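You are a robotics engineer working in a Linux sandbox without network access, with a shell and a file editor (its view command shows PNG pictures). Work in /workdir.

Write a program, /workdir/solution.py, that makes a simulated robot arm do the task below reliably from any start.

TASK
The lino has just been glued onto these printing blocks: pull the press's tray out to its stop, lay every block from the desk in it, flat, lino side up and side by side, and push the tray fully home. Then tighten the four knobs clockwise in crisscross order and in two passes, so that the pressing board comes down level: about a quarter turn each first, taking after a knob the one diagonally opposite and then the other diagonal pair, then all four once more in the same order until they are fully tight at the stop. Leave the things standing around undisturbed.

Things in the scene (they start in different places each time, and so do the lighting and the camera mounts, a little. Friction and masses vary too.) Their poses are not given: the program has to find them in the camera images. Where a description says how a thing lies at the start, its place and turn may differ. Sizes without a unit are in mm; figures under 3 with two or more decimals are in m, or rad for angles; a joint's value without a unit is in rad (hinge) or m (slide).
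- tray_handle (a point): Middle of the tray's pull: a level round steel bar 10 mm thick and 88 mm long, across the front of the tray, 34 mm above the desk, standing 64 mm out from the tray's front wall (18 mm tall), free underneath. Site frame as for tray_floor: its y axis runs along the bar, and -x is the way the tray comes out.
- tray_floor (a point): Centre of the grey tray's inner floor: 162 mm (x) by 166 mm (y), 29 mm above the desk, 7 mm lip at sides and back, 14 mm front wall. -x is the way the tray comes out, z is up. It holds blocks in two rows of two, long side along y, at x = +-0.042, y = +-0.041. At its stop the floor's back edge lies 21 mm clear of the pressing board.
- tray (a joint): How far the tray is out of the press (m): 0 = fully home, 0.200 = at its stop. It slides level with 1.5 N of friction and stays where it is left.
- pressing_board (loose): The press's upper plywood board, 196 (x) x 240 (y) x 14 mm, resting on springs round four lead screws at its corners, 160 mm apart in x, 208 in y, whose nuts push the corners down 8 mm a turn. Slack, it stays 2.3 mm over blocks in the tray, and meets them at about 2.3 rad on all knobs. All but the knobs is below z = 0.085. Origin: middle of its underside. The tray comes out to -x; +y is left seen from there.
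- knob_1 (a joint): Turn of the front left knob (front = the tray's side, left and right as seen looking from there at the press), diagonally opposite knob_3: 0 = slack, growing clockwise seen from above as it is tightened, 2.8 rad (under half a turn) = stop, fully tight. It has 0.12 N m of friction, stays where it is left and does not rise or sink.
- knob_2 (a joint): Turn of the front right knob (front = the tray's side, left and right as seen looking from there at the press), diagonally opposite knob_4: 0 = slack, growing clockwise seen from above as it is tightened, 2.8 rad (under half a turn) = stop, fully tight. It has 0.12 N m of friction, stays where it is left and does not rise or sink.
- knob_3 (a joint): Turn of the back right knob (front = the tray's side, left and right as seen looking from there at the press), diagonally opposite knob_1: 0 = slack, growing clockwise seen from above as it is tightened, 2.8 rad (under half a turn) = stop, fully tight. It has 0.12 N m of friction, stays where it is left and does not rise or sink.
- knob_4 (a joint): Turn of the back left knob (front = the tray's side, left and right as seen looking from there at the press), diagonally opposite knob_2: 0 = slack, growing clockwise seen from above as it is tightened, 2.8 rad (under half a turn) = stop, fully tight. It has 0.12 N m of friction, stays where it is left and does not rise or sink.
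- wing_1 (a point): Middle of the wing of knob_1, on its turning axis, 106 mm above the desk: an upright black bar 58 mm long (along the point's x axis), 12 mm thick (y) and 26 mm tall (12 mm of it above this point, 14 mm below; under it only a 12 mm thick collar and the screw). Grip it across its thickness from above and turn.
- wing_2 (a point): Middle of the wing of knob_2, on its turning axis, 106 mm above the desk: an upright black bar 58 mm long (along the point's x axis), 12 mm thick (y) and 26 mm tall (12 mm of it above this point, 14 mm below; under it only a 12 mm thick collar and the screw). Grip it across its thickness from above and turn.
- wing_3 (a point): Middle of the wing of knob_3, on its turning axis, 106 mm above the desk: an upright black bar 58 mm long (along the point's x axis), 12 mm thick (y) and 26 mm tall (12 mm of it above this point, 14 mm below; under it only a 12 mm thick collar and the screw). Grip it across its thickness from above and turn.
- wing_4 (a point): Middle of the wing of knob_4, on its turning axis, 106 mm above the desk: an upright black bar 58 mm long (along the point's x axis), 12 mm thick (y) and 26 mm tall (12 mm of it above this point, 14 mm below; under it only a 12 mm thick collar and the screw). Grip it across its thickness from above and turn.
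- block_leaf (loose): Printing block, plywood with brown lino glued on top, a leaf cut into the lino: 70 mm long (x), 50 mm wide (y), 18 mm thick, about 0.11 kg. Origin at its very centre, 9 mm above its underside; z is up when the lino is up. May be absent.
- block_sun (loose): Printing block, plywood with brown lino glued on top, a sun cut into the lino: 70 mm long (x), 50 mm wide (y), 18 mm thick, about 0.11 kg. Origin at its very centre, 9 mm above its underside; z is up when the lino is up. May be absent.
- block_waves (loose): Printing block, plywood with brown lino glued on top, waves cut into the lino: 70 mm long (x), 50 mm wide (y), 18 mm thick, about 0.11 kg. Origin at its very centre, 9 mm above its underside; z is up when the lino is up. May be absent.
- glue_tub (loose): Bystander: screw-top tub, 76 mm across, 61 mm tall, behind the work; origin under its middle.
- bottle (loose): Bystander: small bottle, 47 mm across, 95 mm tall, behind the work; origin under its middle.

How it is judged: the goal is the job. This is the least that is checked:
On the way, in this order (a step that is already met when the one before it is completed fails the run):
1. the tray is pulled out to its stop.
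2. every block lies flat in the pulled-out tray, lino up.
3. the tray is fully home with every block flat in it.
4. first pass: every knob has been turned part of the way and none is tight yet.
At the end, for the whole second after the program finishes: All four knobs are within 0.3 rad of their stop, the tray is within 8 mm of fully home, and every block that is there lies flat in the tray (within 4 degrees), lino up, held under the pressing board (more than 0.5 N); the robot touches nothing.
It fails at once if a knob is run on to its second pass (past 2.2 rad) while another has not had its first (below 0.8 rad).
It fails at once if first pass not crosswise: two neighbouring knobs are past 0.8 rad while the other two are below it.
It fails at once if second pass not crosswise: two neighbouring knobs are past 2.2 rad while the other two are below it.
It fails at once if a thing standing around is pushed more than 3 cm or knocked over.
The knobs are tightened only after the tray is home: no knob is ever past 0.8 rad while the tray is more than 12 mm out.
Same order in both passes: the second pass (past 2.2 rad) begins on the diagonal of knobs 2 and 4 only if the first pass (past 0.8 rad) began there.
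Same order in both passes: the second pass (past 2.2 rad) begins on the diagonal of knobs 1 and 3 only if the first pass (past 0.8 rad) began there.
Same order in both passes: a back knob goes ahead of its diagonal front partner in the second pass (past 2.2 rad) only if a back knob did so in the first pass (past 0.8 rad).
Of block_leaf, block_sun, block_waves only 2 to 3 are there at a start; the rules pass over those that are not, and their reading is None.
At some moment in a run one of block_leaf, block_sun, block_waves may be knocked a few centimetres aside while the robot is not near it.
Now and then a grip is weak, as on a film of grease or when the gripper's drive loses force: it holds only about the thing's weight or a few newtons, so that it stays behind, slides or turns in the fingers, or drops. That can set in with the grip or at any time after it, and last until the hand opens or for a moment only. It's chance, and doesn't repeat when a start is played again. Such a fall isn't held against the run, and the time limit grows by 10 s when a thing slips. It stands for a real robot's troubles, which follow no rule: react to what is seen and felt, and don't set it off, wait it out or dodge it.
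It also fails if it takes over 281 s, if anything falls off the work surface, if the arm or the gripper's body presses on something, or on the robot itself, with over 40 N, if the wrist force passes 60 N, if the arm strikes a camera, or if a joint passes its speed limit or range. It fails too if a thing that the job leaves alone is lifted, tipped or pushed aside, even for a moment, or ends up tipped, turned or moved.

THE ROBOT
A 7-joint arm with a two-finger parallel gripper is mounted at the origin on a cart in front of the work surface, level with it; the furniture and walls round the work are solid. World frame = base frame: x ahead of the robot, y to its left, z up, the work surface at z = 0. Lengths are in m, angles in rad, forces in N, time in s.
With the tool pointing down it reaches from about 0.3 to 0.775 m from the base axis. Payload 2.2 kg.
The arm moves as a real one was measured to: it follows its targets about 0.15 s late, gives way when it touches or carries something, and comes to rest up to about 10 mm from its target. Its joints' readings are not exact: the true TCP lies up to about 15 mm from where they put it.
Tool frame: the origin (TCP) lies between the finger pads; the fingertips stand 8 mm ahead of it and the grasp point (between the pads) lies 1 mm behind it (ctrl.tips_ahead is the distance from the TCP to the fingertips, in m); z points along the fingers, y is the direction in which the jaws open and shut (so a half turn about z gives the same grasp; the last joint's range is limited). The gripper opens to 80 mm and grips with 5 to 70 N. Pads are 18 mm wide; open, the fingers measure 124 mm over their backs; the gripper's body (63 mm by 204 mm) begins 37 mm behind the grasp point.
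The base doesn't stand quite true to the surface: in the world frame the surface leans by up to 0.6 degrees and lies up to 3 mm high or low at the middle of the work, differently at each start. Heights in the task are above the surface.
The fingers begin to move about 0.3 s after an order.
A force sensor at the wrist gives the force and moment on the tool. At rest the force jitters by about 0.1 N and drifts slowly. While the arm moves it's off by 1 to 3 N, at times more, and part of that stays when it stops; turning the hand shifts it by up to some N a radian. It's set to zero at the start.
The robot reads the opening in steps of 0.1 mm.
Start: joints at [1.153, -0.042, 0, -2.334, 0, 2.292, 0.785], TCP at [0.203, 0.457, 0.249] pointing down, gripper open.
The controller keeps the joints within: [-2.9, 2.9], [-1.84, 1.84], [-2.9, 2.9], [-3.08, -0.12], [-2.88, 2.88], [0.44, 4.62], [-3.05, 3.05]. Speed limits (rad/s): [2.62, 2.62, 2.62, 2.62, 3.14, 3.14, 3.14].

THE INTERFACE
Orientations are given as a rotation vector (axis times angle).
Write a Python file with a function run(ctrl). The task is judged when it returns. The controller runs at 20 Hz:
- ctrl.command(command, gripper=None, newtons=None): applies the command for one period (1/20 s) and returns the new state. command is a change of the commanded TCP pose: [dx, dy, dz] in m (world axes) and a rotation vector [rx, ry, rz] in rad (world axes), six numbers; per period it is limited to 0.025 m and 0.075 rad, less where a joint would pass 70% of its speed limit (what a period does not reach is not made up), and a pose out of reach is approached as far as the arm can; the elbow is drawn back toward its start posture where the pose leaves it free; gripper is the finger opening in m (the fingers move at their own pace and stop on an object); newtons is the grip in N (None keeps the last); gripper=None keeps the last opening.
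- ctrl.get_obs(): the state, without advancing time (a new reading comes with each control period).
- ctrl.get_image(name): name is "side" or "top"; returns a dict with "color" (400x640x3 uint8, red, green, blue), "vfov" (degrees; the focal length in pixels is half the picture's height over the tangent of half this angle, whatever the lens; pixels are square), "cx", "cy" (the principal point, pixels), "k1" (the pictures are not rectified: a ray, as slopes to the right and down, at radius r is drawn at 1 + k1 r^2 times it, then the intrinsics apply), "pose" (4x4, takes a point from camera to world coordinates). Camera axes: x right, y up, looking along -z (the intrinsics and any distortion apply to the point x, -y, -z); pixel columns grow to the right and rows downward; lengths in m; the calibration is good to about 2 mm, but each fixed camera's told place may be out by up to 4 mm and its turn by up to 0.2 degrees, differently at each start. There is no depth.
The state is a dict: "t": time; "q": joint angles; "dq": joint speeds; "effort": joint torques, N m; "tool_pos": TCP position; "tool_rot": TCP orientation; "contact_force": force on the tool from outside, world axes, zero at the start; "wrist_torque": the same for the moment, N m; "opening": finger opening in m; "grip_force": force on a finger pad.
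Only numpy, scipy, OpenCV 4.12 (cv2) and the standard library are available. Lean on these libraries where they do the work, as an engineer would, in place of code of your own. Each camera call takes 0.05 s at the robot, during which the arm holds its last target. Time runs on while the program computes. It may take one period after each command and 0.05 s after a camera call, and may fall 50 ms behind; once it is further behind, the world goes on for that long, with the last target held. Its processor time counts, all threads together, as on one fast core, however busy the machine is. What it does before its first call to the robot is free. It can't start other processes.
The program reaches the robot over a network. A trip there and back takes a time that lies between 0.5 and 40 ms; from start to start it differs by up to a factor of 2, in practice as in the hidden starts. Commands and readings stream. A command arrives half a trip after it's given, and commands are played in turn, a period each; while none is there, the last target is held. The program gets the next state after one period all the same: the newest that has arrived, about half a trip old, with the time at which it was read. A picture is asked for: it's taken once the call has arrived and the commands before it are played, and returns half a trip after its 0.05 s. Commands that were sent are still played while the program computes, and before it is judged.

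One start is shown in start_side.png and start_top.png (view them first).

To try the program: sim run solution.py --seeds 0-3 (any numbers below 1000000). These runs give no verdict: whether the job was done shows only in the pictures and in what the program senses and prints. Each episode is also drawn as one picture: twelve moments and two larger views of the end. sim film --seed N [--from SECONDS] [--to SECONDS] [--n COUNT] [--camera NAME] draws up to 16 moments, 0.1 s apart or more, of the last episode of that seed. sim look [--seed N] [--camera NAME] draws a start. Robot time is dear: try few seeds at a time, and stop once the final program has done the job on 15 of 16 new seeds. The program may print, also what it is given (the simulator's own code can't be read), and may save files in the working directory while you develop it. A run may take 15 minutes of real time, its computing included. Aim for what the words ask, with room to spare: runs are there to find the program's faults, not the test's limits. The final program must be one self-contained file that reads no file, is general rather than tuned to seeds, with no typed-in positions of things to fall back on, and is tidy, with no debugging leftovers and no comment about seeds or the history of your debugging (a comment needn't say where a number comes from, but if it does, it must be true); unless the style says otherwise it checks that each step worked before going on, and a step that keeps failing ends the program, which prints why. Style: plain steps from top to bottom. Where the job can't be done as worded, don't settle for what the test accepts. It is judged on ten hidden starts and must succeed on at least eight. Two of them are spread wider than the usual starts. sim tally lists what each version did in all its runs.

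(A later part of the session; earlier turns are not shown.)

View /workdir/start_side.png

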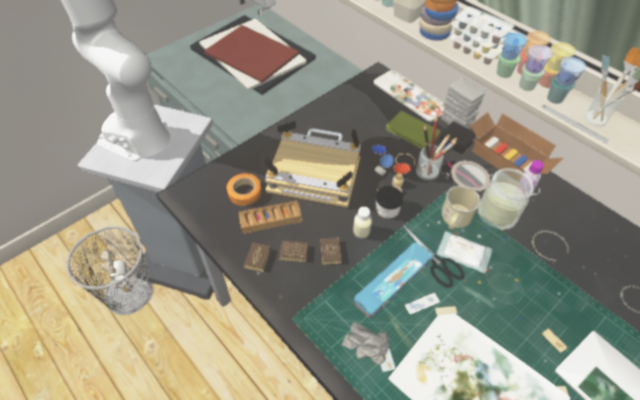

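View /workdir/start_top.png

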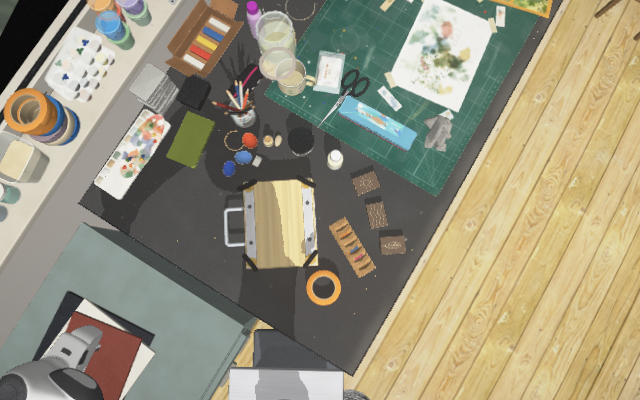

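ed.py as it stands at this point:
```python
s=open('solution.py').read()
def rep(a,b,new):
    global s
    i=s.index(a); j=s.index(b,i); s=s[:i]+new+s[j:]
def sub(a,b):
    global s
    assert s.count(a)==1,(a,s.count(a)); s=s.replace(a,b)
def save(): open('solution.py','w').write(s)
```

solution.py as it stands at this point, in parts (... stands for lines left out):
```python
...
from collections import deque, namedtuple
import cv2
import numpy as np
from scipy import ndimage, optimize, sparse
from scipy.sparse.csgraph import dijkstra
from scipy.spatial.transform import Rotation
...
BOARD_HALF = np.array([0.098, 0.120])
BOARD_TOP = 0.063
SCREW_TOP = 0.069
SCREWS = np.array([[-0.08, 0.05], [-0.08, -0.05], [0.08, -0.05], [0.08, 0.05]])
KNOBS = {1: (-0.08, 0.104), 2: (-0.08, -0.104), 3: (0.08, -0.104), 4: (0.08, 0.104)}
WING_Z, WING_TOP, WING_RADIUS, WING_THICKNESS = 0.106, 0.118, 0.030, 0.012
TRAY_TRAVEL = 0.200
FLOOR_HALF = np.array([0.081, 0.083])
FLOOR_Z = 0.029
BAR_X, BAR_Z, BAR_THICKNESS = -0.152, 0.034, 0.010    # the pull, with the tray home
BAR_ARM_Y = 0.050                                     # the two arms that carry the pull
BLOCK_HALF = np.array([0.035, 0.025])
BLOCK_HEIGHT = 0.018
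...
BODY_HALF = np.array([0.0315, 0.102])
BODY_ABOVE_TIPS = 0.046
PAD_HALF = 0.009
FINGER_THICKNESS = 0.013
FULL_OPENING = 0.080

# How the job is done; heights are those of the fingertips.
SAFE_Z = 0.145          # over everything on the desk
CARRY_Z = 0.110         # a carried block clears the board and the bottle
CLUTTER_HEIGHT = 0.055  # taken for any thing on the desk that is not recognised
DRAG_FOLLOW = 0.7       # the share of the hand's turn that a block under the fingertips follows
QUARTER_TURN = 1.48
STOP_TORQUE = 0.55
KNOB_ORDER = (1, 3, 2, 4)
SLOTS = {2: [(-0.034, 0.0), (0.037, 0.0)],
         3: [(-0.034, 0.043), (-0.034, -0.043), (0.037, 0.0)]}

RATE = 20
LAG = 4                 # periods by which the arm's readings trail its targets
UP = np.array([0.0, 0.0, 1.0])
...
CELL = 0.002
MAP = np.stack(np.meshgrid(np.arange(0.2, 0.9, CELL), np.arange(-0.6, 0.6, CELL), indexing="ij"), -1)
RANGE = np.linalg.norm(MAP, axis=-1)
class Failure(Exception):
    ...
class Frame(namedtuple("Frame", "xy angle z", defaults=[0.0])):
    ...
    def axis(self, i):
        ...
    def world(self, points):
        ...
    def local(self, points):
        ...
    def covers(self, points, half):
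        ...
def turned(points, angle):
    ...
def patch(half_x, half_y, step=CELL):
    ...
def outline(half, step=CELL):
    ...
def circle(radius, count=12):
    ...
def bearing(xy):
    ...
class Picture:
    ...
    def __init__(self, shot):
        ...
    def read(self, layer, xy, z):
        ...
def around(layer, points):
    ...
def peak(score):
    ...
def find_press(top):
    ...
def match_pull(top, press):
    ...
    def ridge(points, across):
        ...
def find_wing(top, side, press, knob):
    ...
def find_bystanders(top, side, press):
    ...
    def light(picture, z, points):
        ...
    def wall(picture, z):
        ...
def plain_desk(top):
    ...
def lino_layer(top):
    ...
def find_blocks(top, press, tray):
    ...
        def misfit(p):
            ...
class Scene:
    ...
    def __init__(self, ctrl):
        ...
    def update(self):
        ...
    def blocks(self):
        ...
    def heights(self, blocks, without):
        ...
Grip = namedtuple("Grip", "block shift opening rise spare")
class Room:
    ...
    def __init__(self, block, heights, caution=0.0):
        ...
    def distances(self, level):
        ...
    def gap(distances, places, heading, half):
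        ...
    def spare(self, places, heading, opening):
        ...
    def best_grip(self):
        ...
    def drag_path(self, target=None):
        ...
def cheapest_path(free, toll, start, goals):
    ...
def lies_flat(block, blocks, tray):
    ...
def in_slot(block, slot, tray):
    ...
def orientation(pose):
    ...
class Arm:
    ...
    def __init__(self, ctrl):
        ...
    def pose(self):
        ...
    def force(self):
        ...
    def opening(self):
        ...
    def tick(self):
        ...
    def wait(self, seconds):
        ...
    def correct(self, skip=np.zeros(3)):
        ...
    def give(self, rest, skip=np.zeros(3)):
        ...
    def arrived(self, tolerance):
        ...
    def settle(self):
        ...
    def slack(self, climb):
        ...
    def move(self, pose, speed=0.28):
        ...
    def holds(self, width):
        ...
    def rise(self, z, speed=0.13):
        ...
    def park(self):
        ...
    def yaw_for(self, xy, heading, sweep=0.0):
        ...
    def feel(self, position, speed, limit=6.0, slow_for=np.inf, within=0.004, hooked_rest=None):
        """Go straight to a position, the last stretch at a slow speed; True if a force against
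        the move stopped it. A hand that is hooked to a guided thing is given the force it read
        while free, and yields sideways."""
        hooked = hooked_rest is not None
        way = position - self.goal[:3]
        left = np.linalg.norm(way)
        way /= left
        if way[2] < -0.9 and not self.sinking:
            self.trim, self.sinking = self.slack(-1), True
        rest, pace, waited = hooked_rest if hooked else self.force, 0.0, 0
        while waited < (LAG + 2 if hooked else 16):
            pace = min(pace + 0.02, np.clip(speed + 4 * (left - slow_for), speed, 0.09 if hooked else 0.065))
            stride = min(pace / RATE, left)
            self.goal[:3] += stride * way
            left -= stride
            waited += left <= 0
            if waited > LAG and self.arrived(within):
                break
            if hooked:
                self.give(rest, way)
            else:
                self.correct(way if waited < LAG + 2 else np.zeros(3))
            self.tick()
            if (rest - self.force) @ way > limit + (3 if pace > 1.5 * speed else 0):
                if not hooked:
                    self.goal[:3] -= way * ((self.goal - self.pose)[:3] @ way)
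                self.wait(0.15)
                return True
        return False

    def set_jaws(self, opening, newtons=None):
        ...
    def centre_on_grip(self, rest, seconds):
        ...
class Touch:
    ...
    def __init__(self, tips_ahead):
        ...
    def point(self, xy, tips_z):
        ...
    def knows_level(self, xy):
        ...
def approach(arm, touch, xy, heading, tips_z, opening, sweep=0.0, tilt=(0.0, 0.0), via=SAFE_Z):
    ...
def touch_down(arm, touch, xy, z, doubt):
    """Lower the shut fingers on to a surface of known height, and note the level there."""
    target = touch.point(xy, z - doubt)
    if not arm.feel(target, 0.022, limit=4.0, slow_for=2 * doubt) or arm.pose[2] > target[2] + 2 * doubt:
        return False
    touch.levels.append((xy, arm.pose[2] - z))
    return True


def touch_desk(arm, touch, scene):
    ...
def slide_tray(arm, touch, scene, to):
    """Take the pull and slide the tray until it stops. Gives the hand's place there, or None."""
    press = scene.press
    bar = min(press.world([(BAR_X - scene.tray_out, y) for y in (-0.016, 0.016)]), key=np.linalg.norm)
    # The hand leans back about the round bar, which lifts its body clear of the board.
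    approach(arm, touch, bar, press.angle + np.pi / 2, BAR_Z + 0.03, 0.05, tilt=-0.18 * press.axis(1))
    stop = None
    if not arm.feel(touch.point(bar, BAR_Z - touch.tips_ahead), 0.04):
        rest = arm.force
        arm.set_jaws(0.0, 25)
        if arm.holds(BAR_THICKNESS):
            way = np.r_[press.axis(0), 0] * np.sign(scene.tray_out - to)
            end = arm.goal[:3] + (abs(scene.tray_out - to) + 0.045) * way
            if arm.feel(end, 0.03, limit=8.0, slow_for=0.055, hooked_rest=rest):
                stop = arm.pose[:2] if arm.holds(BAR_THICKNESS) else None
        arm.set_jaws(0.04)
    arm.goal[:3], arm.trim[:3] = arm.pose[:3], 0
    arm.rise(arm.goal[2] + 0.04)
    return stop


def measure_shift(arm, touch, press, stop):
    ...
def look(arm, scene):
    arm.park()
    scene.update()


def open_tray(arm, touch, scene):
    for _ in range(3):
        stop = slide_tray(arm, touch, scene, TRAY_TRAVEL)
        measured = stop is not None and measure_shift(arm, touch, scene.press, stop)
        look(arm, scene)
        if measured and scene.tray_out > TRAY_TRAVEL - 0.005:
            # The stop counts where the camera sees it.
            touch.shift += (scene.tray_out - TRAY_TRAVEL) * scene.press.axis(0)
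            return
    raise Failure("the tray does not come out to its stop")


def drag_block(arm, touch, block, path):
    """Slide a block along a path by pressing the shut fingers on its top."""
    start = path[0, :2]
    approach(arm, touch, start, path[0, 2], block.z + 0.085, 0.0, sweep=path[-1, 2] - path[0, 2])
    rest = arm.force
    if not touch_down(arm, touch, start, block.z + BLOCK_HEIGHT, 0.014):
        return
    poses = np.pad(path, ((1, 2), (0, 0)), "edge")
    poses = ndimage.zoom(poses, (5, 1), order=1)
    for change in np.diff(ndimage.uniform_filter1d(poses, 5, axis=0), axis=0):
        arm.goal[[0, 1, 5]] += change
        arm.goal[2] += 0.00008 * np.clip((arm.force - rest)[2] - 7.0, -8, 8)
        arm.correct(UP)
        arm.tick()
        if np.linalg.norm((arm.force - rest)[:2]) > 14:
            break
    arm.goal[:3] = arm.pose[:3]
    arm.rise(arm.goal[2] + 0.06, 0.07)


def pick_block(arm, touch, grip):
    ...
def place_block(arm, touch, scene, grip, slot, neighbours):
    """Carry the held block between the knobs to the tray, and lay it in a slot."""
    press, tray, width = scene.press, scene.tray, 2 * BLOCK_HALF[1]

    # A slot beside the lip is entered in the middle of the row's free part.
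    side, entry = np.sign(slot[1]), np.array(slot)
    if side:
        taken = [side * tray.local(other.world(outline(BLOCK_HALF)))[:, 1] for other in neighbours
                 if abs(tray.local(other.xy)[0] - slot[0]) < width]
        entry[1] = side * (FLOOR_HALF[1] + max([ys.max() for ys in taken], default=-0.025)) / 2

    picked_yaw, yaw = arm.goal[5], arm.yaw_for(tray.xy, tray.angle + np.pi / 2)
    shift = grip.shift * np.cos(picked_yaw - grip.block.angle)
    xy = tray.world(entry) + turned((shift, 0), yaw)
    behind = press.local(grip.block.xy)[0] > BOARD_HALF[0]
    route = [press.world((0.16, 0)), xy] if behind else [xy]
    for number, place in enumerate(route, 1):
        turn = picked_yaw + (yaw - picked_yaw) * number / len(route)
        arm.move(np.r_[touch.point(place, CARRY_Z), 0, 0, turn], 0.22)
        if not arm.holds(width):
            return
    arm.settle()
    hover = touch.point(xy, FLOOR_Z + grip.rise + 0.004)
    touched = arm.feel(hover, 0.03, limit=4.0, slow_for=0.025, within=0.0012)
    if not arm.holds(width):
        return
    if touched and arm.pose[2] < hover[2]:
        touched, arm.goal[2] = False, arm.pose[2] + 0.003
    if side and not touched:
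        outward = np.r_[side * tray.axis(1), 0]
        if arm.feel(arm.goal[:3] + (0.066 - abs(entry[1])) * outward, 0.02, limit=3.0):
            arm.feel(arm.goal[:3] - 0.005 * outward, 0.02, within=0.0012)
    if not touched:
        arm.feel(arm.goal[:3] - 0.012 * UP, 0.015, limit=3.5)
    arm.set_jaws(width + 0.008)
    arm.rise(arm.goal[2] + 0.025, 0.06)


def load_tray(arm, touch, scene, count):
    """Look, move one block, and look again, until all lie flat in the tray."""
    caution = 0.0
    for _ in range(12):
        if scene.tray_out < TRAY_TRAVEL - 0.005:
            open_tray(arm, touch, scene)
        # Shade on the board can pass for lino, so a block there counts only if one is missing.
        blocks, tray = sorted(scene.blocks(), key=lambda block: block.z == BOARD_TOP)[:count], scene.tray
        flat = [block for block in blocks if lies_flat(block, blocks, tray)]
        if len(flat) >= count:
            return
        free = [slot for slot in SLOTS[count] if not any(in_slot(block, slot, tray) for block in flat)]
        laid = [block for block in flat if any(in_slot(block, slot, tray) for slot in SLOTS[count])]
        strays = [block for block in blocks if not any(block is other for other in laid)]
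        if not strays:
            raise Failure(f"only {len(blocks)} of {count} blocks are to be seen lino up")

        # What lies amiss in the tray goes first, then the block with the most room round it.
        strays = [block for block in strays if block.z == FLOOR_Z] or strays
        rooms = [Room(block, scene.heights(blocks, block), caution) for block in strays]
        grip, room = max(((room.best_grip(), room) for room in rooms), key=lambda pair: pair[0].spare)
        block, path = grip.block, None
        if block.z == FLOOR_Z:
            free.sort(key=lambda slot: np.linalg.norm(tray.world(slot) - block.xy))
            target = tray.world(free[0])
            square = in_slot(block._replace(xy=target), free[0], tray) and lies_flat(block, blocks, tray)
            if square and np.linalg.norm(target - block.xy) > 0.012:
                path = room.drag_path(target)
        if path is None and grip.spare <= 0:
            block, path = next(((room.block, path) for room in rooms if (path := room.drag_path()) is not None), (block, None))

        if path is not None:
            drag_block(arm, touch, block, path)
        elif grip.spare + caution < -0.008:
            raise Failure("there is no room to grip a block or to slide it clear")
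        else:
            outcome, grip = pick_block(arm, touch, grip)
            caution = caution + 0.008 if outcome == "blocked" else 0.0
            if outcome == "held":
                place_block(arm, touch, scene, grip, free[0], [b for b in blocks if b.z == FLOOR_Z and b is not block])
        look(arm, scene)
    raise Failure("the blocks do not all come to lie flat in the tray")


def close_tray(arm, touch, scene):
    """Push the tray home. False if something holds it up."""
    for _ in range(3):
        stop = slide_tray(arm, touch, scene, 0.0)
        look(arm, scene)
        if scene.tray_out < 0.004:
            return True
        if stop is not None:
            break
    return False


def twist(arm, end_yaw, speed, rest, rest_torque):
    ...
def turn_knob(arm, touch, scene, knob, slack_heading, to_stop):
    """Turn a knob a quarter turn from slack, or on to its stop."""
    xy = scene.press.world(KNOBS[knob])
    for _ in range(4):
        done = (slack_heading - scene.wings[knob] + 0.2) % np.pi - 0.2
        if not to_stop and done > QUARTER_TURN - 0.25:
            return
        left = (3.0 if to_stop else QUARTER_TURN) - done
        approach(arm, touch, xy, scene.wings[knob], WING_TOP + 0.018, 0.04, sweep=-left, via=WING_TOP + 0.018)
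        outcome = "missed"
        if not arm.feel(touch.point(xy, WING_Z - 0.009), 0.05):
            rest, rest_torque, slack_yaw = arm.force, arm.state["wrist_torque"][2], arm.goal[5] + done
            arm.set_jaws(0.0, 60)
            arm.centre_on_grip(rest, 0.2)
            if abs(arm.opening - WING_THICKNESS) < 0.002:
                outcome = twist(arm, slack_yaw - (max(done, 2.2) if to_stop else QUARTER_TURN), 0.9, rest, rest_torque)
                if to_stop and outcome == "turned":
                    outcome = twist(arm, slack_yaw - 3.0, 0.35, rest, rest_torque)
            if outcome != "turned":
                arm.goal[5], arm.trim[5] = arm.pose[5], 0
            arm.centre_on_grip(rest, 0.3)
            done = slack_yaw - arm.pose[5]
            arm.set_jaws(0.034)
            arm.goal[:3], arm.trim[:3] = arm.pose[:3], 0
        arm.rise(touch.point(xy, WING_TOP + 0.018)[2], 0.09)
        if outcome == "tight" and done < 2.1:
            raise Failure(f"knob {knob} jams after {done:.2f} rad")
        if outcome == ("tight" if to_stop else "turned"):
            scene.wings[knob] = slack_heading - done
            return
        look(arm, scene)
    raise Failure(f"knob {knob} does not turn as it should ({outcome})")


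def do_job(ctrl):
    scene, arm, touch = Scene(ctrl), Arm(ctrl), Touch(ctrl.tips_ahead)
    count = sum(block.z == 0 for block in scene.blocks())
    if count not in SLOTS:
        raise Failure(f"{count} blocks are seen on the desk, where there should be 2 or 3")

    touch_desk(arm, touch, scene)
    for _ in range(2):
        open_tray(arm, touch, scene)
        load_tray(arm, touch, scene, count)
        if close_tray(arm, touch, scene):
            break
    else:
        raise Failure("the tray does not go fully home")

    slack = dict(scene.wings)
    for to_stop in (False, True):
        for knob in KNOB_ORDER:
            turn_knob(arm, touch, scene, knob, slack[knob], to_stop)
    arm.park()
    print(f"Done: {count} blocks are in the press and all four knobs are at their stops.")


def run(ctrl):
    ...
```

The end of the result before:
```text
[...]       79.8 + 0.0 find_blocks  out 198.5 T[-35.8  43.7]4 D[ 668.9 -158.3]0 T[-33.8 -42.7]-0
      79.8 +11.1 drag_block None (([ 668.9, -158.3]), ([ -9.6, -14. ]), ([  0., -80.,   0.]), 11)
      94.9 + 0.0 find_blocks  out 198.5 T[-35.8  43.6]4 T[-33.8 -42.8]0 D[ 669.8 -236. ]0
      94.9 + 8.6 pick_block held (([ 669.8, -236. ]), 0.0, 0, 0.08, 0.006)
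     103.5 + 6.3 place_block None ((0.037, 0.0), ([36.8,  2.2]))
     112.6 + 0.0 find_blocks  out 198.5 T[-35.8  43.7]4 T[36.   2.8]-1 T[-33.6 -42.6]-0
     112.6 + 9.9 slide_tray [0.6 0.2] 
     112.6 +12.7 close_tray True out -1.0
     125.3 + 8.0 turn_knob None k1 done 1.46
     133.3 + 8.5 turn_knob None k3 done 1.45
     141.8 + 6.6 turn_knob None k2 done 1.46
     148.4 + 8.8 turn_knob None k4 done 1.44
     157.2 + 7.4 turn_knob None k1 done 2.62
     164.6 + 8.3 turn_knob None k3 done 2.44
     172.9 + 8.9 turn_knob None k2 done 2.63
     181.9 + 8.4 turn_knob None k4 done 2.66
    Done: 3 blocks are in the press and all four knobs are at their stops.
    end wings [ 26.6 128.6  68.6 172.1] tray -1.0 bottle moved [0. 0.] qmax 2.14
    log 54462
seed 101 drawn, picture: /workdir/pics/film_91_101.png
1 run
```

```bash
cd /workdir; python3 - <<'E'
from ed import *
sub("np.sign(scene.tray_out - to)","(-1 if to > 0 else 1)")
sub("scene.tray_out < 0.004:","scene.tray_out < TRAY_TOLERANCE:")
s0=__import__('ed').s
assert s0.count("TRAY_TRAVEL - 0.005")==2
import ed; ed.s=s0.replace("TRAY_TRAVEL - 0.005","TRAY_TRAVEL - TRAY_TOLERANCE")
sub("QUARTER_TURN = 1.48\n","TRAY_TOLERANCE = 0.0055  # of the tray's place as the camera sees it\nQUARTER_TURN = 1.48\n")
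sub("done < 2.1:","done < 2.0:")
sub('''        if len(flat) >= count:
''','''        print(f"{arm.state['t']:.0f} s: {len(flat)} of {count} blocks lie in the tray; seen at",
              ", ".join(f"({block.xy[0]:.3f}, {block.xy[1]:.3f})" for block in blocks))
        if len(flat) >= count:
''')
sub('''            drag_block(arm, touch, block, path)
''','''            print("Sliding a block clear.")
            drag_block(arm, touch, block, path)
''')
sub('''            if outcome == "held":
                place_block(arm, touch, scene, grip, free[0], [b for b in blocks if b.z == FLOOR_Z and b is not block])
''','''            neighbours = [other for other in blocks if other.z == FLOOR_Z and other is not block]
            if outcome != "held":
                print(f"The grip on a block was {outcome}.")
            elif not place_block(arm, touch, scene, grip, free[0], neighbours):
                print("A block was dropped on the way.")
''')
sub('''and lay it in a slot."""''','''and lay it in a slot. False if it is lost."""''')
sub('''        if not arm.holds(width):
            return
''','''        if not arm.holds(width):
            return False
''')
sub('''    if not arm.holds(width):
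        return
''','''    if not arm.holds(width):
        return False
''')
sub("    arm.rise(arm.goal[2] + 0.025, 0.06)\n","    arm.rise(arm.goal[2] + 0.025, 0.06)\n    return True\n")
sub('''            return
    raise Failure("the tray does not come''','''            return
        print("The tray is not out and measured yet.")
    raise Failure("the tray does not come''')
sub('''            return True
        if stop is not None:''','''            return True
        print("The tray is not home yet.")
        if stop is not None:''')
sub('''            scene.wings[knob] = slack_heading - done
            return
''','''            print(f"Knob {knob} is {outcome} at {done:.2f} rad from where it started.")
            scene.wings[knob] = slack_heading - done
            return
        print(f"Knob {knob}: {outcome}, trying again.")
''')
sub('''    arm.park()
    print(f"Done: {count} blocks are in the press and all four knobs are at their stops.")''','''
    felt = dict(scene.wings)
    look(arm, scene)
    if scene.tray_out > TRAY_TOLERANCE or any(abs(np.sin(scene.wings[k] - felt[k])) > 0.15 for k in KNOBS):
        raise Failure("the camera does not show the tray and the knobs as the hand left them")
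    print(f"Done: {count} blocks are in the press and all four knobs are at their stops.")''')
ed.save()
E
cat solution.py; awk 'length>120' solution.py
```

```text
"""Load the printing blocks into the press and tighten its four knobs crosswise.

The top camera finds the things; touch ties its view to the arm's own readings.
Units are m, rad, N and s. A "pose" of the hand is [x, y, z, tilt_x, tilt_y, yaw].
"""
from collections import deque, namedtuple

import cv2
import numpy as np
from scipy import ndimage, optimize, sparse
from scipy.sparse.csgraph import dijkstra
from scipy.spatial.transform import Rotation

# The press, in its own frame: origin under the board's middle, the tray comes out to -x.
BOARD_HALF = np.array([0.098, 0.120])
BOARD_TOP = 0.063
SCREW_TOP = 0.069
SCREWS = np.array([[-0.08, 0.05], [-0.08, -0.05], [0.08, -0.05], [0.08, 0.05]])
KNOBS = {1: (-0.08, 0.104), 2: (-0.08, -0.104), 3: (0.08, -0.104), 4: (0.08, 0.104)}
WING_Z, WING_TOP, WING_RADIUS, WING_THICKNESS = 0.106, 0.118, 0.030, 0.012
TRAY_TRAVEL = 0.200
FLOOR_HALF = np.array([0.081, 0.083])
FLOOR_Z = 0.029
BAR_X, BAR_Z, BAR_THICKNESS = -0.152, 0.034, 0.010    # the pull, with the tray home
BAR_ARM_Y = 0.050                                     # the two arms that carry the pull

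BLOCK_HALF = np.array([0.035, 0.025])
BLOCK_HEIGHT = 0.018

# The gripper; x runs across the pads, y along the jaws' travel.
BODY_HALF = np.array([0.0315, 0.102])
BODY_ABOVE_TIPS = 0.046
PAD_HALF = 0.009
FINGER_THICKNESS = 0.013
FULL_OPENING = 0.080

# How the job is done; heights are those of the fingertips.
SAFE_Z = 0.145          # over everything on the desk
CARRY_Z = 0.110         # a carried block clears the board and the bottle
CLUTTER_HEIGHT = 0.055  # taken for any thing on the desk that is not recognised
DRAG_FOLLOW = 0.7       # the share of the hand's turn that a block under the fingertips follows
TRAY_TOLERANCE = 0.0055  # of the tray's place as the camera sees it
QUARTER_TURN = 1.48
STOP_TORQUE = 0.55
KNOB_ORDER = (1, 3, 2, 4)
SLOTS = {2: [(-0.034, 0.0), (0.037, 0.0)],
         3: [(-0.034, 0.043), (-0.034, -0.043), (0.037, 0.0)]}

RATE = 20
LAG = 4                 # periods by which the arm's readings trail its targets
UP = np.array([0.0, 0.0, 1.0])

# The map of the arm's reach on which pictures are searched.
CELL = 0.002
MAP = np.stack(np.meshgrid(np.arange(0.2, 0.9, CELL), np.arange(-0.6, 0.6, CELL), indexing="ij"), -1)
RANGE = np.linalg.norm(MAP, axis=-1)


class Failure(Exception):
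    """A step that could not be done."""


class Frame(namedtuple("Frame", "xy angle z", defaults=[0.0])):
    """A place and turn on the desk; z is the height of what the thing lies on."""

    def axis(self, i):
        return turned(np.eye(2)[i], self.angle)

    def world(self, points):
        return self.xy + turned(points, self.angle)

    def local(self, points):
        return turned(points - self.xy, -self.angle)

    def covers(self, points, half):
        return (np.abs(self.local(points)) <= half).all(-1)


def turned(points, angle):
    c, s = np.cos(angle), np.sin(angle)
    return np.asarray(points, float) @ np.array([[c, s], [-s, c]])


def patch(half_x, half_y, step=CELL):
    """Points filling a rectangle round the origin."""
    xs, ys = (np.linspace(-h, h, round(2 * h / step) + 1) for h in (half_x, half_y))
    return np.stack(np.meshgrid(xs, ys, indexing="ij"), -1).reshape(-1, 2)


def outline(half, step=CELL):
    """Points on the edge of a rectangle round the origin."""
    x, y = half
    return np.vstack([patch(x, 0, step) + (0, s * y) for s in (-1, 1)] + [patch(0, y, step) + (s * x, 0) for s in (-1, 1)])


def circle(radius, count=12):
    angles = np.linspace(0, 2 * np.pi, count, endpoint=False)
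    return radius * np.stack([np.cos(angles), np.sin(angles)], -1)


def bearing(xy):
    return np.arctan2(xy[1], xy[0])


# ---------------------------------------------------------------- seeing

class Picture:
    """A camera picture that is read at points of the world."""

    def __init__(self, shot):
        self.shot = shot
        self.colour = shot["color"].astype(np.float32)
        self.grey = self.colour.mean(-1)

    def read(self, layer, xy, z):
        shot, pose = self.shot, self.shot["pose"]
        ray = (xy - pose[:2, 3]) @ pose[:2, :3] + (z - pose[2, 3]) * pose[2, :3]
        right, down = -ray[..., 0] / ray[..., 2], ray[..., 1] / ray[..., 2]
        focal = len(layer) / 2 / np.tan(np.radians(shot["vfov"]) / 2)
        scale = focal * (1 + shot["k1"] * (right ** 2 + down ** 2))
        pixels = [shot["cy"] + scale * down, shot["cx"] + scale * right]
        return ndimage.map_coordinates(layer, pixels, order=1, mode="nearest")


def around(layer, points):
    """For each map cell, the mean of a layer over the given offsets from it."""
    cells = np.round(points / CELL).astype(int)
    size = np.abs(cells).max()
    kernel = np.zeros((2 * size + 1,) * 2, np.float32)
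    kernel[tuple((cells + size).T)] = 1
    return cv2.filter2D(layer.astype(np.float32), -1, kernel / kernel.sum())


def peak(score):
    return np.unravel_index(np.argmax(score), score.shape)


def find_press(top):
    """Match the pale board with its pull, then fit the four dark screw heads on it."""
    grey = top.read(top.grey, MAP, SCREW_TOP)
    pale = grey > 1.5 * np.median(grey[(RANGE > 0.4) & (RANGE < 0.75)])
    dots = cv2.morphologyEx(top.grey, cv2.MORPH_BLACKHAT, np.ones((7, 7), np.uint8))
    solid = ndimage.binary_opening(ndimage.binary_closing(pale, np.ones((5, 5))), np.ones((15, 15)))
    labels, count = ndimage.label(solid)
    window = patch(0.007, 0.007, 0.001)
    for label in range(1, count + 1):
        centre, sides, degrees = cv2.minAreaRect(MAP[labels == label].astype(np.float32))
        if np.abs(np.sort(sides) - 2 * BOARD_HALF).max() > 0.04:
            continue
        heads = Frame(np.array(centre), np.radians(degrees + 90 * (sides[0] > sides[1])))
        found = heads.world(SCREWS)
        for _ in range(4):
            weight = top.read(dots, found[:, None] + window, SCREW_TOP)
            weight = np.maximum(weight - 0.3 * weight.max(1, keepdims=True), 1e-6)
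            found = found + weight @ window / weight.sum(1, keepdims=True)
        angle = np.angle(np.vdot(SCREWS @ [1, 1j], (found - found.mean(0)) @ [1, 1j]))
        both_ways = [Frame(found.mean(0), angle + half) for half in (0, np.pi)]
        if np.abs(both_ways[0].world(SCREWS) - found).max() < 0.002:
            press = max(both_ways, key=lambda frame: match_pull(top, frame)[1])
            return press._replace(angle=np.angle(np.exp(1j * press.angle)))
    raise Failure("the press is not to be seen")


def match_pull(top, press):
    """How far the tray is out, by its bright U-shaped pull, and the pull's contrast."""
    outs = np.arange(-0.01, TRAY_TRAVEL + 0.015, 0.0005)
    shifts = np.stack([BAR_X - outs, 0 * outs], -1)[:, None]

    def ridge(points, across):
        middle, *sides = (top.read(top.grey, press.world(shifts + points + k * np.array(across)), BAR_Z)
                          for k in (0, -1, 1))
        return np.log(middle / np.maximum(np.maximum(*sides), 1) + 1e-3).mean(1)

    bar = ridge(patch(0.002, 0.034), (0.010, 0))
    arms = [ridge(patch(0.008, 0.002) + (0.022, side * BAR_ARM_Y), (0, 0.010)) for side in (-1, 1)]
    score = ndimage.gaussian_filter1d(bar + np.minimum(*arms), 3)
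    return outs[score.argmax()], score.max()


def find_wing(top, side, press, knob):
    """The heading of a knob's black wing: the darkest bar on its axis in both pictures."""
    headings = np.radians(np.arange(0, 180, 1.5))
    bars = press.world(KNOBS[knob]) + np.array([turned(patch(0.026, 0.004), h) for h in headings])
    light = sum(weight * np.log(picture.read(picture.grey, bars, z) + 5).mean(1)
                for picture, weight in ((top, 1.0), (side, 0.5)) for z in (WING_Z - 0.006, WING_Z + 0.008))
    return headings[ndimage.gaussian_filter1d(light, 2, mode="wrap").argmin()]


def find_bystanders(top, side, press):
    """The white-capped bottle and the black-lidded pale tub, each as (place, radius, height)."""
    def light(picture, z, points):
        return around(np.log(picture.read(picture.grey, MAP, z) + 5), points)

    disc = np.vstack([circle(0.004), circle(0.010)])
    cap = np.minimum(light(top, 0.095, disc), light(side, 0.095, disc))
    body = light(top, 0.065, circle(0.018)) + light(side, 0.045, disc)
    bottle = cap + body - 2 * light(top, 0.06, circle(0.036, 48))

    def wall(picture, z):
        """The brightness of the part of the tub's wall that faces a camera."""
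        towards = bearing(picture.shot["pose"][:2, 3] - press.world((0, 0.2)))
        return light(picture, z, np.array([turned((0.036, 0), towards + a) for a in np.linspace(-0.9, 0.9, 13)]))

    disc = np.vstack([circle(radius, 24) for radius in (0.012, 0.022, 0.032)])
    lid = np.maximum(light(top, 0.061, disc), light(side, 0.061, disc))
    tub = np.minimum(wall(side, 0.012), wall(side, 0.032)) + wall(top, 0.022) - 2.5 * lid

    behind = (RANGE > np.linalg.norm(press.xy) - BOARD_HALF.max()) & ~press.covers(MAP, BOARD_HALF + 0.02)
    bottle_xy = MAP[peak(np.where(behind, bottle, -np.inf))]
    behind &= (np.linalg.norm(MAP - bottle_xy, axis=-1) > 0.055) & (np.abs(press.local(MAP)[..., 1]) > BOARD_HALF[1])
    behind &= (RANGE > np.linalg.norm(press.xy)) & (np.linalg.norm(MAP - press.xy, axis=-1) < 0.4)
    return [(bottle_xy, 0.025, 0.095), (MAP[peak(np.where(behind, tub, -np.inf))], 0.041, 0.061)]


def plain_desk(top):
    """Where the map shows the bare dark grey desk, and the tint that the light gives it."""
    colour = np.stack([top.read(top.colour[..., i], MAP, 0.02) for i in range(3)], -1)
    plain = (np.ptp(colour, axis=-1) < 0.22 * colour.max(-1) + 3) & (colour.mean(-1) < 125)
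    desk = colour[plain & (RANGE > 0.5) & (RANGE < 0.75)] + 5
    return plain, np.median(desk / desk.mean(1, keepdims=True), axis=0)


def lino_layer(top):
    """Near 1 where the picture has the lino's reddish brown, near 0 on desk, tray and wood."""
    balanced = (cv2.GaussianBlur(top.colour, (0, 0), 0.6) + 5) / plain_desk(top)[1]
    red, green, blue = np.moveaxis(np.log(balanced), -1, 0)
    redness, yellowness = red - green, green - blue
    ramps = ((redness - 0.04) / 0.045, (0.30 - redness) / 0.05, (200 - top.grey) / 15,
             (redness + 0.09 - yellowness) / 0.045, (yellowness - 0.1 * redness) / 0.04)
    return np.clip(ramps, 0, 1).prod(0)


def find_blocks(top, press, tray):
    """Every block that lies lino up within reach: on the desk, in the tray or on the board."""
    lino = lino_layer(top)
    tint = top.colour @ np.float32([1, -1.6, 0.6])    # positive on lino only, and linear across an edge
    inside = np.vstack([outline(BLOCK_HALF - inset) for inset in (0.003, 0.006, 0.010)])
    outside = outline(BLOCK_HALF + 0.004)
    flat = top.read(lino, MAP, BLOCK_HEIGHT)
    angles = np.radians(np.arange(0, 180, 10))
    scores = np.array([around(flat, turned(inside, a)) - around(flat, turned(outside, a)) for a in angles])
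    scores[:, (RANGE < 0.3) | (RANGE > 0.82)] = 0
    rim_in, rim_out = outline(BLOCK_HALF - 0.002), outline(BLOCK_HALF + 0.002)
    eye = top.shot["pose"][:3, 3]
    blocks = []
    while scores.max() > 0.5:
        turn, *cell = peak(scores)
        spot = MAP[tuple(cell)]
        scores[:, np.linalg.norm(MAP - spot, axis=-1) < 0.045] = 0
        for support, half, z in ((press, BOARD_HALF, BOARD_TOP), (tray, FLOOR_HALF + 0.005, FLOOR_Z), (None, None, 0.0)):
            guess = spot + (eye[:2] - spot) * z / (eye[2] - BLOCK_HEIGHT)
            if support is None or support.covers(guess, half):
                break

        def misfit(p):
            frame = Frame(p[:2], p[2])
            return np.subtract(*(top.read(tint, frame.world(rim), z + BLOCK_HEIGHT).mean() for rim in (rim_out, rim_in)))

        start = np.r_[guess, angles[turn]]
        simplex = np.vstack([start, start + np.diag([0.002, 0.002, 0.06])])
        fit = optimize.minimize(misfit, start, method="Nelder-Mead",
                                options=dict(initial_simplex=simplex, xatol=5e-4, fatol=0.02))
        blocks.append(Frame(fit.x[:2], fit.x[2], z))
    return blocks


class Scene:
    """What the cameras last showed."""

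    def __init__(self, ctrl):
        self.ctrl = ctrl
        self.press = find_press(Picture(ctrl.get_image("top")))
        self.update()
        self.bystanders = find_bystanders(self.top, self.side, self.press)

    def update(self):
        self.top, self.side = (Picture(self.ctrl.get_image(name)) for name in ("top", "side"))
        self.tray_out, contrast = match_pull(self.top, self.press)
        if contrast < 0.4:
            raise Failure("the tray's pull is not to be seen")
        self.tray = Frame(self.press.world((-self.tray_out, 0)), self.press.angle, FLOOR_Z)
        self.wings = {knob: find_wing(self.top, self.side, self.press, knob) for knob in KNOBS}

    def blocks(self):
        return find_blocks(self.top, self.press, self.tray)

    def heights(self, blocks, without):
        """How tall things stand on the map, leaving one of the blocks out."""
        clutter = ~plain_desk(self.top)[0] & ~self.press.covers(MAP, BOARD_HALF + 0.008)
        clutter &= ~self.tray.covers(MAP, FLOOR_HALF + 0.012)
        for block in blocks:
            clutter &= ~block.covers(MAP, BLOCK_HALF + 0.006)
        labels = ndimage.label(ndimage.binary_opening(clutter, np.ones((3, 3))))[0]
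        # A very large patch is the mat or the floor: no place to slide a block to, but not in the hand's way.
        large = np.bincount(labels.ravel())[labels] * CELL ** 2 > 0.02
        heights = np.where(labels > 0, np.where(large, 0.004, CLUTTER_HEIGHT), 0.0)
        front_wall = self.tray._replace(xy=self.tray.world((-FLOOR_HALF[0] - 0.004, 0)))
        boxes = [(self.tray, FLOOR_HALF + 0.006, FLOOR_Z + 0.007), (self.tray, FLOOR_HALF, FLOOR_Z),
                 (front_wall, (0.004, 0.09), FLOOR_Z + 0.014), (self.press, BOARD_HALF + 0.003, SCREW_TOP)]
        boxes += [(block, BLOCK_HALF, block.z + BLOCK_HEIGHT) for block in blocks if block is not without]
        for knob, heading in self.wings.items():
            wing = Frame(self.press.world(KNOBS[knob]), heading)
            boxes += [(wing, (0.014, 0.014), 0.085), (wing, (WING_RADIUS, 0.008), WING_TOP)]
        for frame, half, height in boxes:
            heights[frame.covers(MAP, half)] = height
        for place, radius, height in self.bystanders:
            heights[np.linalg.norm(MAP - place, axis=-1) < radius] = height
        return heights


# ---------------------------------------------------------------- planning

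Grip = namedtuple("Grip", "block shift opening rise spare")


class Room:
    """The free room round a block, for the block itself and for the hand."""

    def __init__(self, block, heights, caution=0.0):
        self.block, self.heights, self.caution = block, heights, caution
        self.rise = 0.008 if block.z > 0 else 0.005    # of the fingertips; in the tray they stay over the lip
        self.low = self.distances(self.rise)
        self.tall = self.distances(self.rise + BODY_ABOVE_TIPS - 0.006)
< truncated lines 324-612 >
..._jaws(opening)


def touch_down(arm, touch, xy, z, doubt):
    """Lower the shut fingers on to a surface of known height, and note the level there."""
    target = touch.point(xy, z - doubt)
    if not arm.feel(target, 0.022, limit=4.0, slow_for=2 * doubt) or arm.pose[2] > target[2] + 2 * doubt:
        return False
    touch.levels.append((xy, arm.pose[2] - z))
    return True


def touch_desk(arm, touch, scene):
    xy = scene.press.world((BAR_X - scene.tray_out - 0.075, 0))
    approach(arm, touch, xy, scene.press.angle + np.pi / 2, 0.05, 0.0, via=0.05)
    if not touch_down(arm, touch, xy, 0.0, 0.024):
        raise Failure("the fingers did not meet the desk in front of the press")


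def slide_tray(arm, touch, scene, to):
    """Take the pull and slide the tray until it stops. Gives the hand's place there, or None."""
    press = scene.press
    bar = min(press.world([(BAR_X - scene.tray_out, y) for y in (-0.016, 0.016)]), key=np.linalg.norm)
    # The hand leans back about the round bar, which lifts its body clear of the board.
    approach(arm, touch, bar, press.angle + np.pi / 2, BAR_Z + 0.03, 0.05, tilt=-0.18 * press.axis(1))
    stop = None
    if not arm.feel(touch.point(bar, BAR_Z - touch.tips_ahead), 0.04):
        rest = arm.force
        arm.set_jaws(0.0, 25)
        if arm.holds(BAR_THICKNESS):
            way = np.r_[press.axis(0), 0] * (-1 if to > 0 else 1)
            end = arm.goal[:3] + (abs(scene.tray_out - to) + 0.045) * way
            if arm.feel(end, 0.03, limit=8.0, slow_for=0.055, hooked_rest=rest):
                stop = arm.pose[:2] if arm.holds(BAR_THICKNESS) else None
        arm.set_jaws(0.04)
    arm.goal[:3], arm.trim[:3] = arm.pose[:3], 0
    arm.rise(arm.goal[2] + 0.04)
    return stop


def measure_shift(arm, touch, press, stop):
    """Find how the arm's readings differ from the camera's view: along the tray by its stop,
    across it by gripping an arm of the pull."""
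    place = min(press.world([(BAR_X - TRAY_TRAVEL + 0.03, y) for y in (-BAR_ARM_Y, BAR_ARM_Y)]), key=np.linalg.norm)
    along = press.local(stop)[0] - (BAR_X - TRAY_TRAVEL)
    if abs(along) > 0.025:
        return False
    touch.shift, touch.shift_bearing = along * press.axis(0), bearing(place)
    approach(arm, touch, place, press.angle, BAR_Z + 0.03, 0.056, via=BAR_Z + 0.03)
    if arm.feel(touch.point(place, BAR_Z - touch.tips_ahead), 0.04):
        return False
    rest = arm.force
    arm.set_jaws(0.0, 25)
    arm.centre_on_grip(rest, 0.5)
    held, across = arm.holds(BAR_THICKNESS), (arm.pose[:2] - place) @ press.axis(1)
    arm.set_jaws(0.035)
    if held:
        touch.shift = turned((along, across), press.angle)
    return held


def look(arm, scene):
    arm.park()
    scene.update()


def open_tray(arm, touch, scene):
    for _ in range(3):
        stop = slide_tray(arm, touch, scene, TRAY_TRAVEL)
        measured = stop is not None and measure_shift(arm, touch, scene.press, stop)
        look(arm, scene)
        if measured and scene.tray_out > TRAY_TRAVEL - TRAY_TOLERANCE:
            # The stop counts where the camera sees it.
            touch.shift += (scene.tray_out - TRAY_TRAVEL) * scene.press.axis(0)
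            return
        print("The tray is not out and measured yet.")
    raise Failure("the tray does not come out to its stop")


def drag_block(arm, touch, block, path):
    """Slide a block along a path by pressing the shut fingers on its top."""
    start = path[0, :2]
    approach(arm, touch, start, path[0, 2], block.z + 0.085, 0.0, sweep=path[-1, 2] - path[0, 2])
    rest = arm.force
    if not touch_down(arm, touch, start, block.z + BLOCK_HEIGHT, 0.014):
        return
    poses = np.pad(path, ((1, 2), (0, 0)), "edge")
    poses = ndimage.zoom(poses, (5, 1), order=1)
    for change in np.diff(ndimage.uniform_filter1d(poses, 5, axis=0), axis=0):
        arm.goal[[0, 1, 5]] += change
        arm.goal[2] += 0.00008 * np.clip((arm.force - rest)[2] - 7.0, -8, 8)
        arm.correct(UP)
        arm.tick()
        if np.linalg.norm((arm.force - rest)[:2]) > 14:
            break
    arm.goal[:3] = arm.pose[:3]
    arm.rise(arm.goal[2] + 0.06, 0.07)


def pick_block(arm, touch, grip):
    """Grip a block across its width and lift it.

    Gives "held", "blocked" or "lost", and the grip as it turned out."""
    block = grip.block
    xy = block.world((grip.shift, 0))
    if touch.knows_level(xy):
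        approach(arm, touch, xy, block.angle, block.z + 0.08, grip.opening)
    else:
        approach(arm, touch, xy, block.angle, block.z + 0.08, 0.0)
        if not touch_down(arm, touch, xy, block.z + BLOCK_HEIGHT, 0.014):
            return "blocked", grip
        arm.jaws = grip.opening
        arm.rise(arm.goal[2] + 0.014)
        arm.set_jaws(grip.opening)
    outcome = "blocked"
    if not arm.feel(touch.point(xy, block.z + grip.rise), 0.035, limit=5.0, slow_for=0.018, within=0.002):
        arm.set_jaws(0.0, 45)
        grip = grip._replace(rise=arm.pose[2] - touch.point(xy, block.z)[2])
        outcome = "held" if arm.holds(2 * BLOCK_HALF[1]) else "lost"
        if outcome == "lost":
            arm.set_jaws(grip.opening)
    arm.rise(touch.point(xy, CARRY_Z)[2], 0.08)
    if outcome == "held" and not arm.holds(2 * BLOCK_HALF[1]):
        outcome = "lost"
    return outcome, grip


def place_block(arm, touch, scene, grip, slot, neighbours):
    """Carry the held block between the knobs to the tray, and lay it in a slot. False if it is lost."""
    press, tray, width = scene.press, scene.tray, 2 * BLOCK_HALF[1]

    # A slot beside the lip is entered in the middle of the row's free part.
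    side, entry = np.sign(slot[1]), np.array(slot)
    if side:
        taken = [side * tray.local(other.world(outline(BLOCK_HALF)))[:, 1] for other in neighbours
                 if abs(tray.local(other.xy)[0] - slot[0]) < width]
        entry[1] = side * (FLOOR_HALF[1] + max([ys.max() for ys in taken], default=-0.025)) / 2

    picked_yaw, yaw = arm.goal[5], arm.yaw_for(tray.xy, tray.angle + np.pi / 2)
    shift = grip.shift * np.cos(picked_yaw - grip.block.angle)
    xy = tray.world(entry) + turned((shift, 0), yaw)
    behind = press.local(grip.block.xy)[0] > BOARD_HALF[0]
    route = [press.world((0.16, 0)), xy] if behind else [xy]
    for number, place in enumerate(route, 1):
        turn = picked_yaw + (yaw - picked_yaw) * number / len(route)
        arm.move(np.r_[touch.point(place, CARRY_Z), 0, 0, turn], 0.22)
        if not arm.holds(width):
            return False
    arm.settle()
    hover = touch.point(xy, FLOOR_Z + grip.rise + 0.004)
    touched = arm.feel(hover, 0.03, limit=4.0, slow_for=0.025, within=0.0012)
    if not arm.holds(width):
        return False
    if touched and arm.pose[2] < hover[2]:
        touched, arm.goal[2] = False, arm.pose[2] + 0.003
    if side and not touched:
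        outward = np.r_[side * tray.axis(1), 0]
        if arm.feel(arm.goal[:3] + (0.066 - abs(entry[1])) * outward, 0.02, limit=3.0):
            arm.feel(arm.goal[:3] - 0.005 * outward, 0.02, within=0.0012)
    if not touched:
        arm.feel(arm.goal[:3] - 0.012 * UP, 0.015, limit=3.5)
    arm.set_jaws(width + 0.008)
    arm.rise(arm.goal[2] + 0.025, 0.06)
    return True


def load_tray(arm, touch, scene, count):
    """Look, move one block, and look again, until all lie flat in the tray."""
    caution = 0.0
    for _ in range(12):
        if scene.tray_out < TRAY_TRAVEL - TRAY_TOLERANCE:
            open_tray(arm, touch, scene)
        # Shade on the board can pass for lino, so a block there counts only if one is missing.
        blocks, tray = sorted(scene.blocks(), key=lambda block: block.z == BOARD_TOP)[:count], scene.tray
        flat = [block for block in blocks if lies_flat(block, blocks, tray)]
        print(f"{arm.state['t']:.0f} s: {len(flat)} of {count} blocks lie in the tray; seen at",
              ", ".join(f"({block.xy[0]:.3f}, {block.xy[1]:.3f})" for block in blocks))
        if len(flat) >= count:
            return
        free = [slot for slot in SLOTS[count] if not any(in_slot(block, slot, tray) for block in flat)]
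        laid = [block for block in flat if any(in_slot(block, slot, tray) for slot in SLOTS[count])]
        strays = [block for block in blocks if not any(block is other for other in laid)]
        if not strays:
            raise Failure(f"only {len(blocks)} of {count} blocks are to be seen lino up")

        # What lies amiss in the tray goes first, then the block with the most room round it.
        strays = [block for block in strays if block.z == FLOOR_Z] or strays
        rooms = [Room(block, scene.heights(blocks, block), caution) for block in strays]
        grip, room = max(((room.best_grip(), room) for room in rooms), key=lambda pair: pair[0].spare)
        block, path = grip.block, None
        if block.z == FLOOR_Z:
            free.sort(key=lambda slot: np.linalg.norm(tray.world(slot) - block.xy))
            target = tray.world(free[0])
            square = in_slot(block._replace(xy=target), free[0], tray) and lies_flat(block, blocks, tray)
            if square and np.linalg.norm(target - block.xy) > 0.012:
                path = room.drag_path(target)
        if path is None and grip.spare <= 0:
            block, path = next(((room.block, path) for room in rooms if (path := room.drag_path()) is not None), (block, None))

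        if path is not None:
            print("Sliding a block clear.")
            drag_block(arm, touch, block, path)
        elif grip.spare + caution < -0.008:
            raise Failure("there is no room to grip a block or to slide it clear")
        else:
            outcome, grip = pick_block(arm, touch, grip)
            caution = caution + 0.008 if outcome == "blocked" else 0.0
            neighbours = [other for other in blocks if other.z == FLOOR_Z and other is not block]
            if outcome != "held":
                print(f"The grip on a block was {outcome}.")
            elif not place_block(arm, touch, scene, grip, free[0], neighbours):
                print("A block was dropped on the way.")
        look(arm, scene)
    raise Failure("the blocks do not all come to lie flat in the tray")


def close_tray(arm, touch, scene):
    """Push the tray home. False if something holds it up."""
    for _ in range(3):
        stop = slide_tray(arm, touch, scene, 0.0)
        look(arm, scene)
        if scene.tray_out < TRAY_TOLERANCE:
            return True
        print("The tray is not home yet.")
        if stop is not None:
            break
    return False


def twist(arm, end_yaw, speed, rest, rest_torque):
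    """Turn a gripped wing clockwise towards a yaw. Gives "turned", "tight" or "slipped"."""
    for _ in range(int((arm.goal[5] - end_yaw) / speed * RATE) + 3 * LAG):
        arm.goal[5] = max(arm.goal[5] - speed / RATE, end_yaw)
        arm.give(rest)
        arm.tick()
        if arm.state["wrist_torque"][2] - rest_torque > STOP_TORQUE:
            return "tight"
        if abs(arm.opening - WING_THICKNESS) > 0.002:
            return "slipped"
        if arm.pose[5] < end_yaw + 0.15 * speed:
            break
    return "turned"


def turn_knob(arm, touch, scene, knob, slack_heading, to_stop):
    """Turn a knob a quarter turn from slack, or on to its stop."""
    xy = scene.press.world(KNOBS[knob])
    for _ in range(4):
        done = (slack_heading - scene.wings[knob] + 0.2) % np.pi - 0.2
        if not to_stop and done > QUARTER_TURN - 0.25:
            return
        left = (3.0 if to_stop else QUARTER_TURN) - done
        approach(arm, touch, xy, scene.wings[knob], WING_TOP + 0.018, 0.04, sweep=-left, via=WING_TOP + 0.018)
        outcome = "missed"
        if not arm.feel(touch.point(xy, WING_Z - 0.009), 0.05):
            rest, rest_torque, slack_yaw = arm.force, arm.state["wrist_torque"][2], arm.goal[5] + done
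            arm.set_jaws(0.0, 60)
            arm.centre_on_grip(rest, 0.2)
            if abs(arm.opening - WING_THICKNESS) < 0.002:
                outcome = twist(arm, slack_yaw - (max(done, 2.2) if to_stop else QUARTER_TURN), 0.9, rest, rest_torque)
                if to_stop and outcome == "turned":
                    outcome = twist(arm, slack_yaw - 3.0, 0.35, rest, rest_torque)
            if outcome != "turned":
                arm.goal[5], arm.trim[5] = arm.pose[5], 0
            arm.centre_on_grip(rest, 0.3)
            done = slack_yaw - arm.pose[5]
            arm.set_jaws(0.034)
            arm.goal[:3], arm.trim[:3] = arm.pose[:3], 0
        arm.rise(touch.point(xy, WING_TOP + 0.018)[2], 0.09)
        if outcome == "tight" and done < 2.0:
            raise Failure(f"knob {knob} jams after {done:.2f} rad")
        if outcome == ("tight" if to_stop else "turned"):
            print(f"Knob {knob} is {outcome} at {done:.2f} rad from where it started.")
            scene.wings[knob] = slack_heading - done
            return
        print(f"Knob {knob}: {outcome}, trying again.")
        look(arm, scene)
    raise Failure(f"knob {knob} does not turn as it should ({outcome})")


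def do_job(ctrl):
    scene, arm, touch = Scene(ctrl), Arm(ctrl), Touch(ctrl.tips_ahead)
    count = sum(block.z == 0 for block in scene.blocks())
    if count not in SLOTS:
        raise Failure(f"{count} blocks are seen on the desk, where there should be 2 or 3")

    touch_desk(arm, touch, scene)
    for _ in range(2):
        open_tray(arm, touch, scene)
        load_tray(arm, touch, scene, count)
        if close_tray(arm, touch, scene):
            break
    else:
        raise Failure("the tray does not go fully home")

    slack = dict(scene.wings)
    for to_stop in (False, True):
        for knob in KNOB_ORDER:
            turn_knob(arm, touch, scene, knob, slack[knob], to_stop)

    felt = dict(scene.wings)
    look(arm, scene)
    if scene.tray_out > TRAY_TOLERANCE or any(abs(np.sin(scene.wings[k] - felt[k])) > 0.15 for k in KNOBS):
        raise Failure("the camera does not show the tray and the knobs as the hand left them")
    print(f"Done: {count} blocks are in the press and all four knobs are at their stops.")


def run(ctrl):
    try:
        do_job(ctrl)
    except Failure as why:
        print(f"Stopped: {why}.")
    return np.vstack([patch(x, 0, step) + (0, s * y) for s in (-1, 1)] + [patch(0, y, step) + (s * x, 0) for s in (-1, 1)])
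        for support, half, z in ((press, BOARD_HALF, BOARD_TOP), (tray, FLOOR_HALF + 0.005, FLOOR_Z), (None, None, 0.0)):
            return np.subtract(*(top.read(tint, frame.world(rim), z + BLOCK_HEIGHT).mean() for rim in (rim_out, rim_in)))
        grips = [Grip(block, shift, opening, self.rise, float(self.spare(block.world((shift, 0)), block.angle, opening)))
        edges.append((np.linalg.norm(np.multiply(move, (1.5, 1, 1))) * (toll + toll.take(to))[both], nodes[both], to[both]))
            block, path = next(((room.block, path) for room in rooms if (path := room.drag_path()) is not None), (block, None))
```

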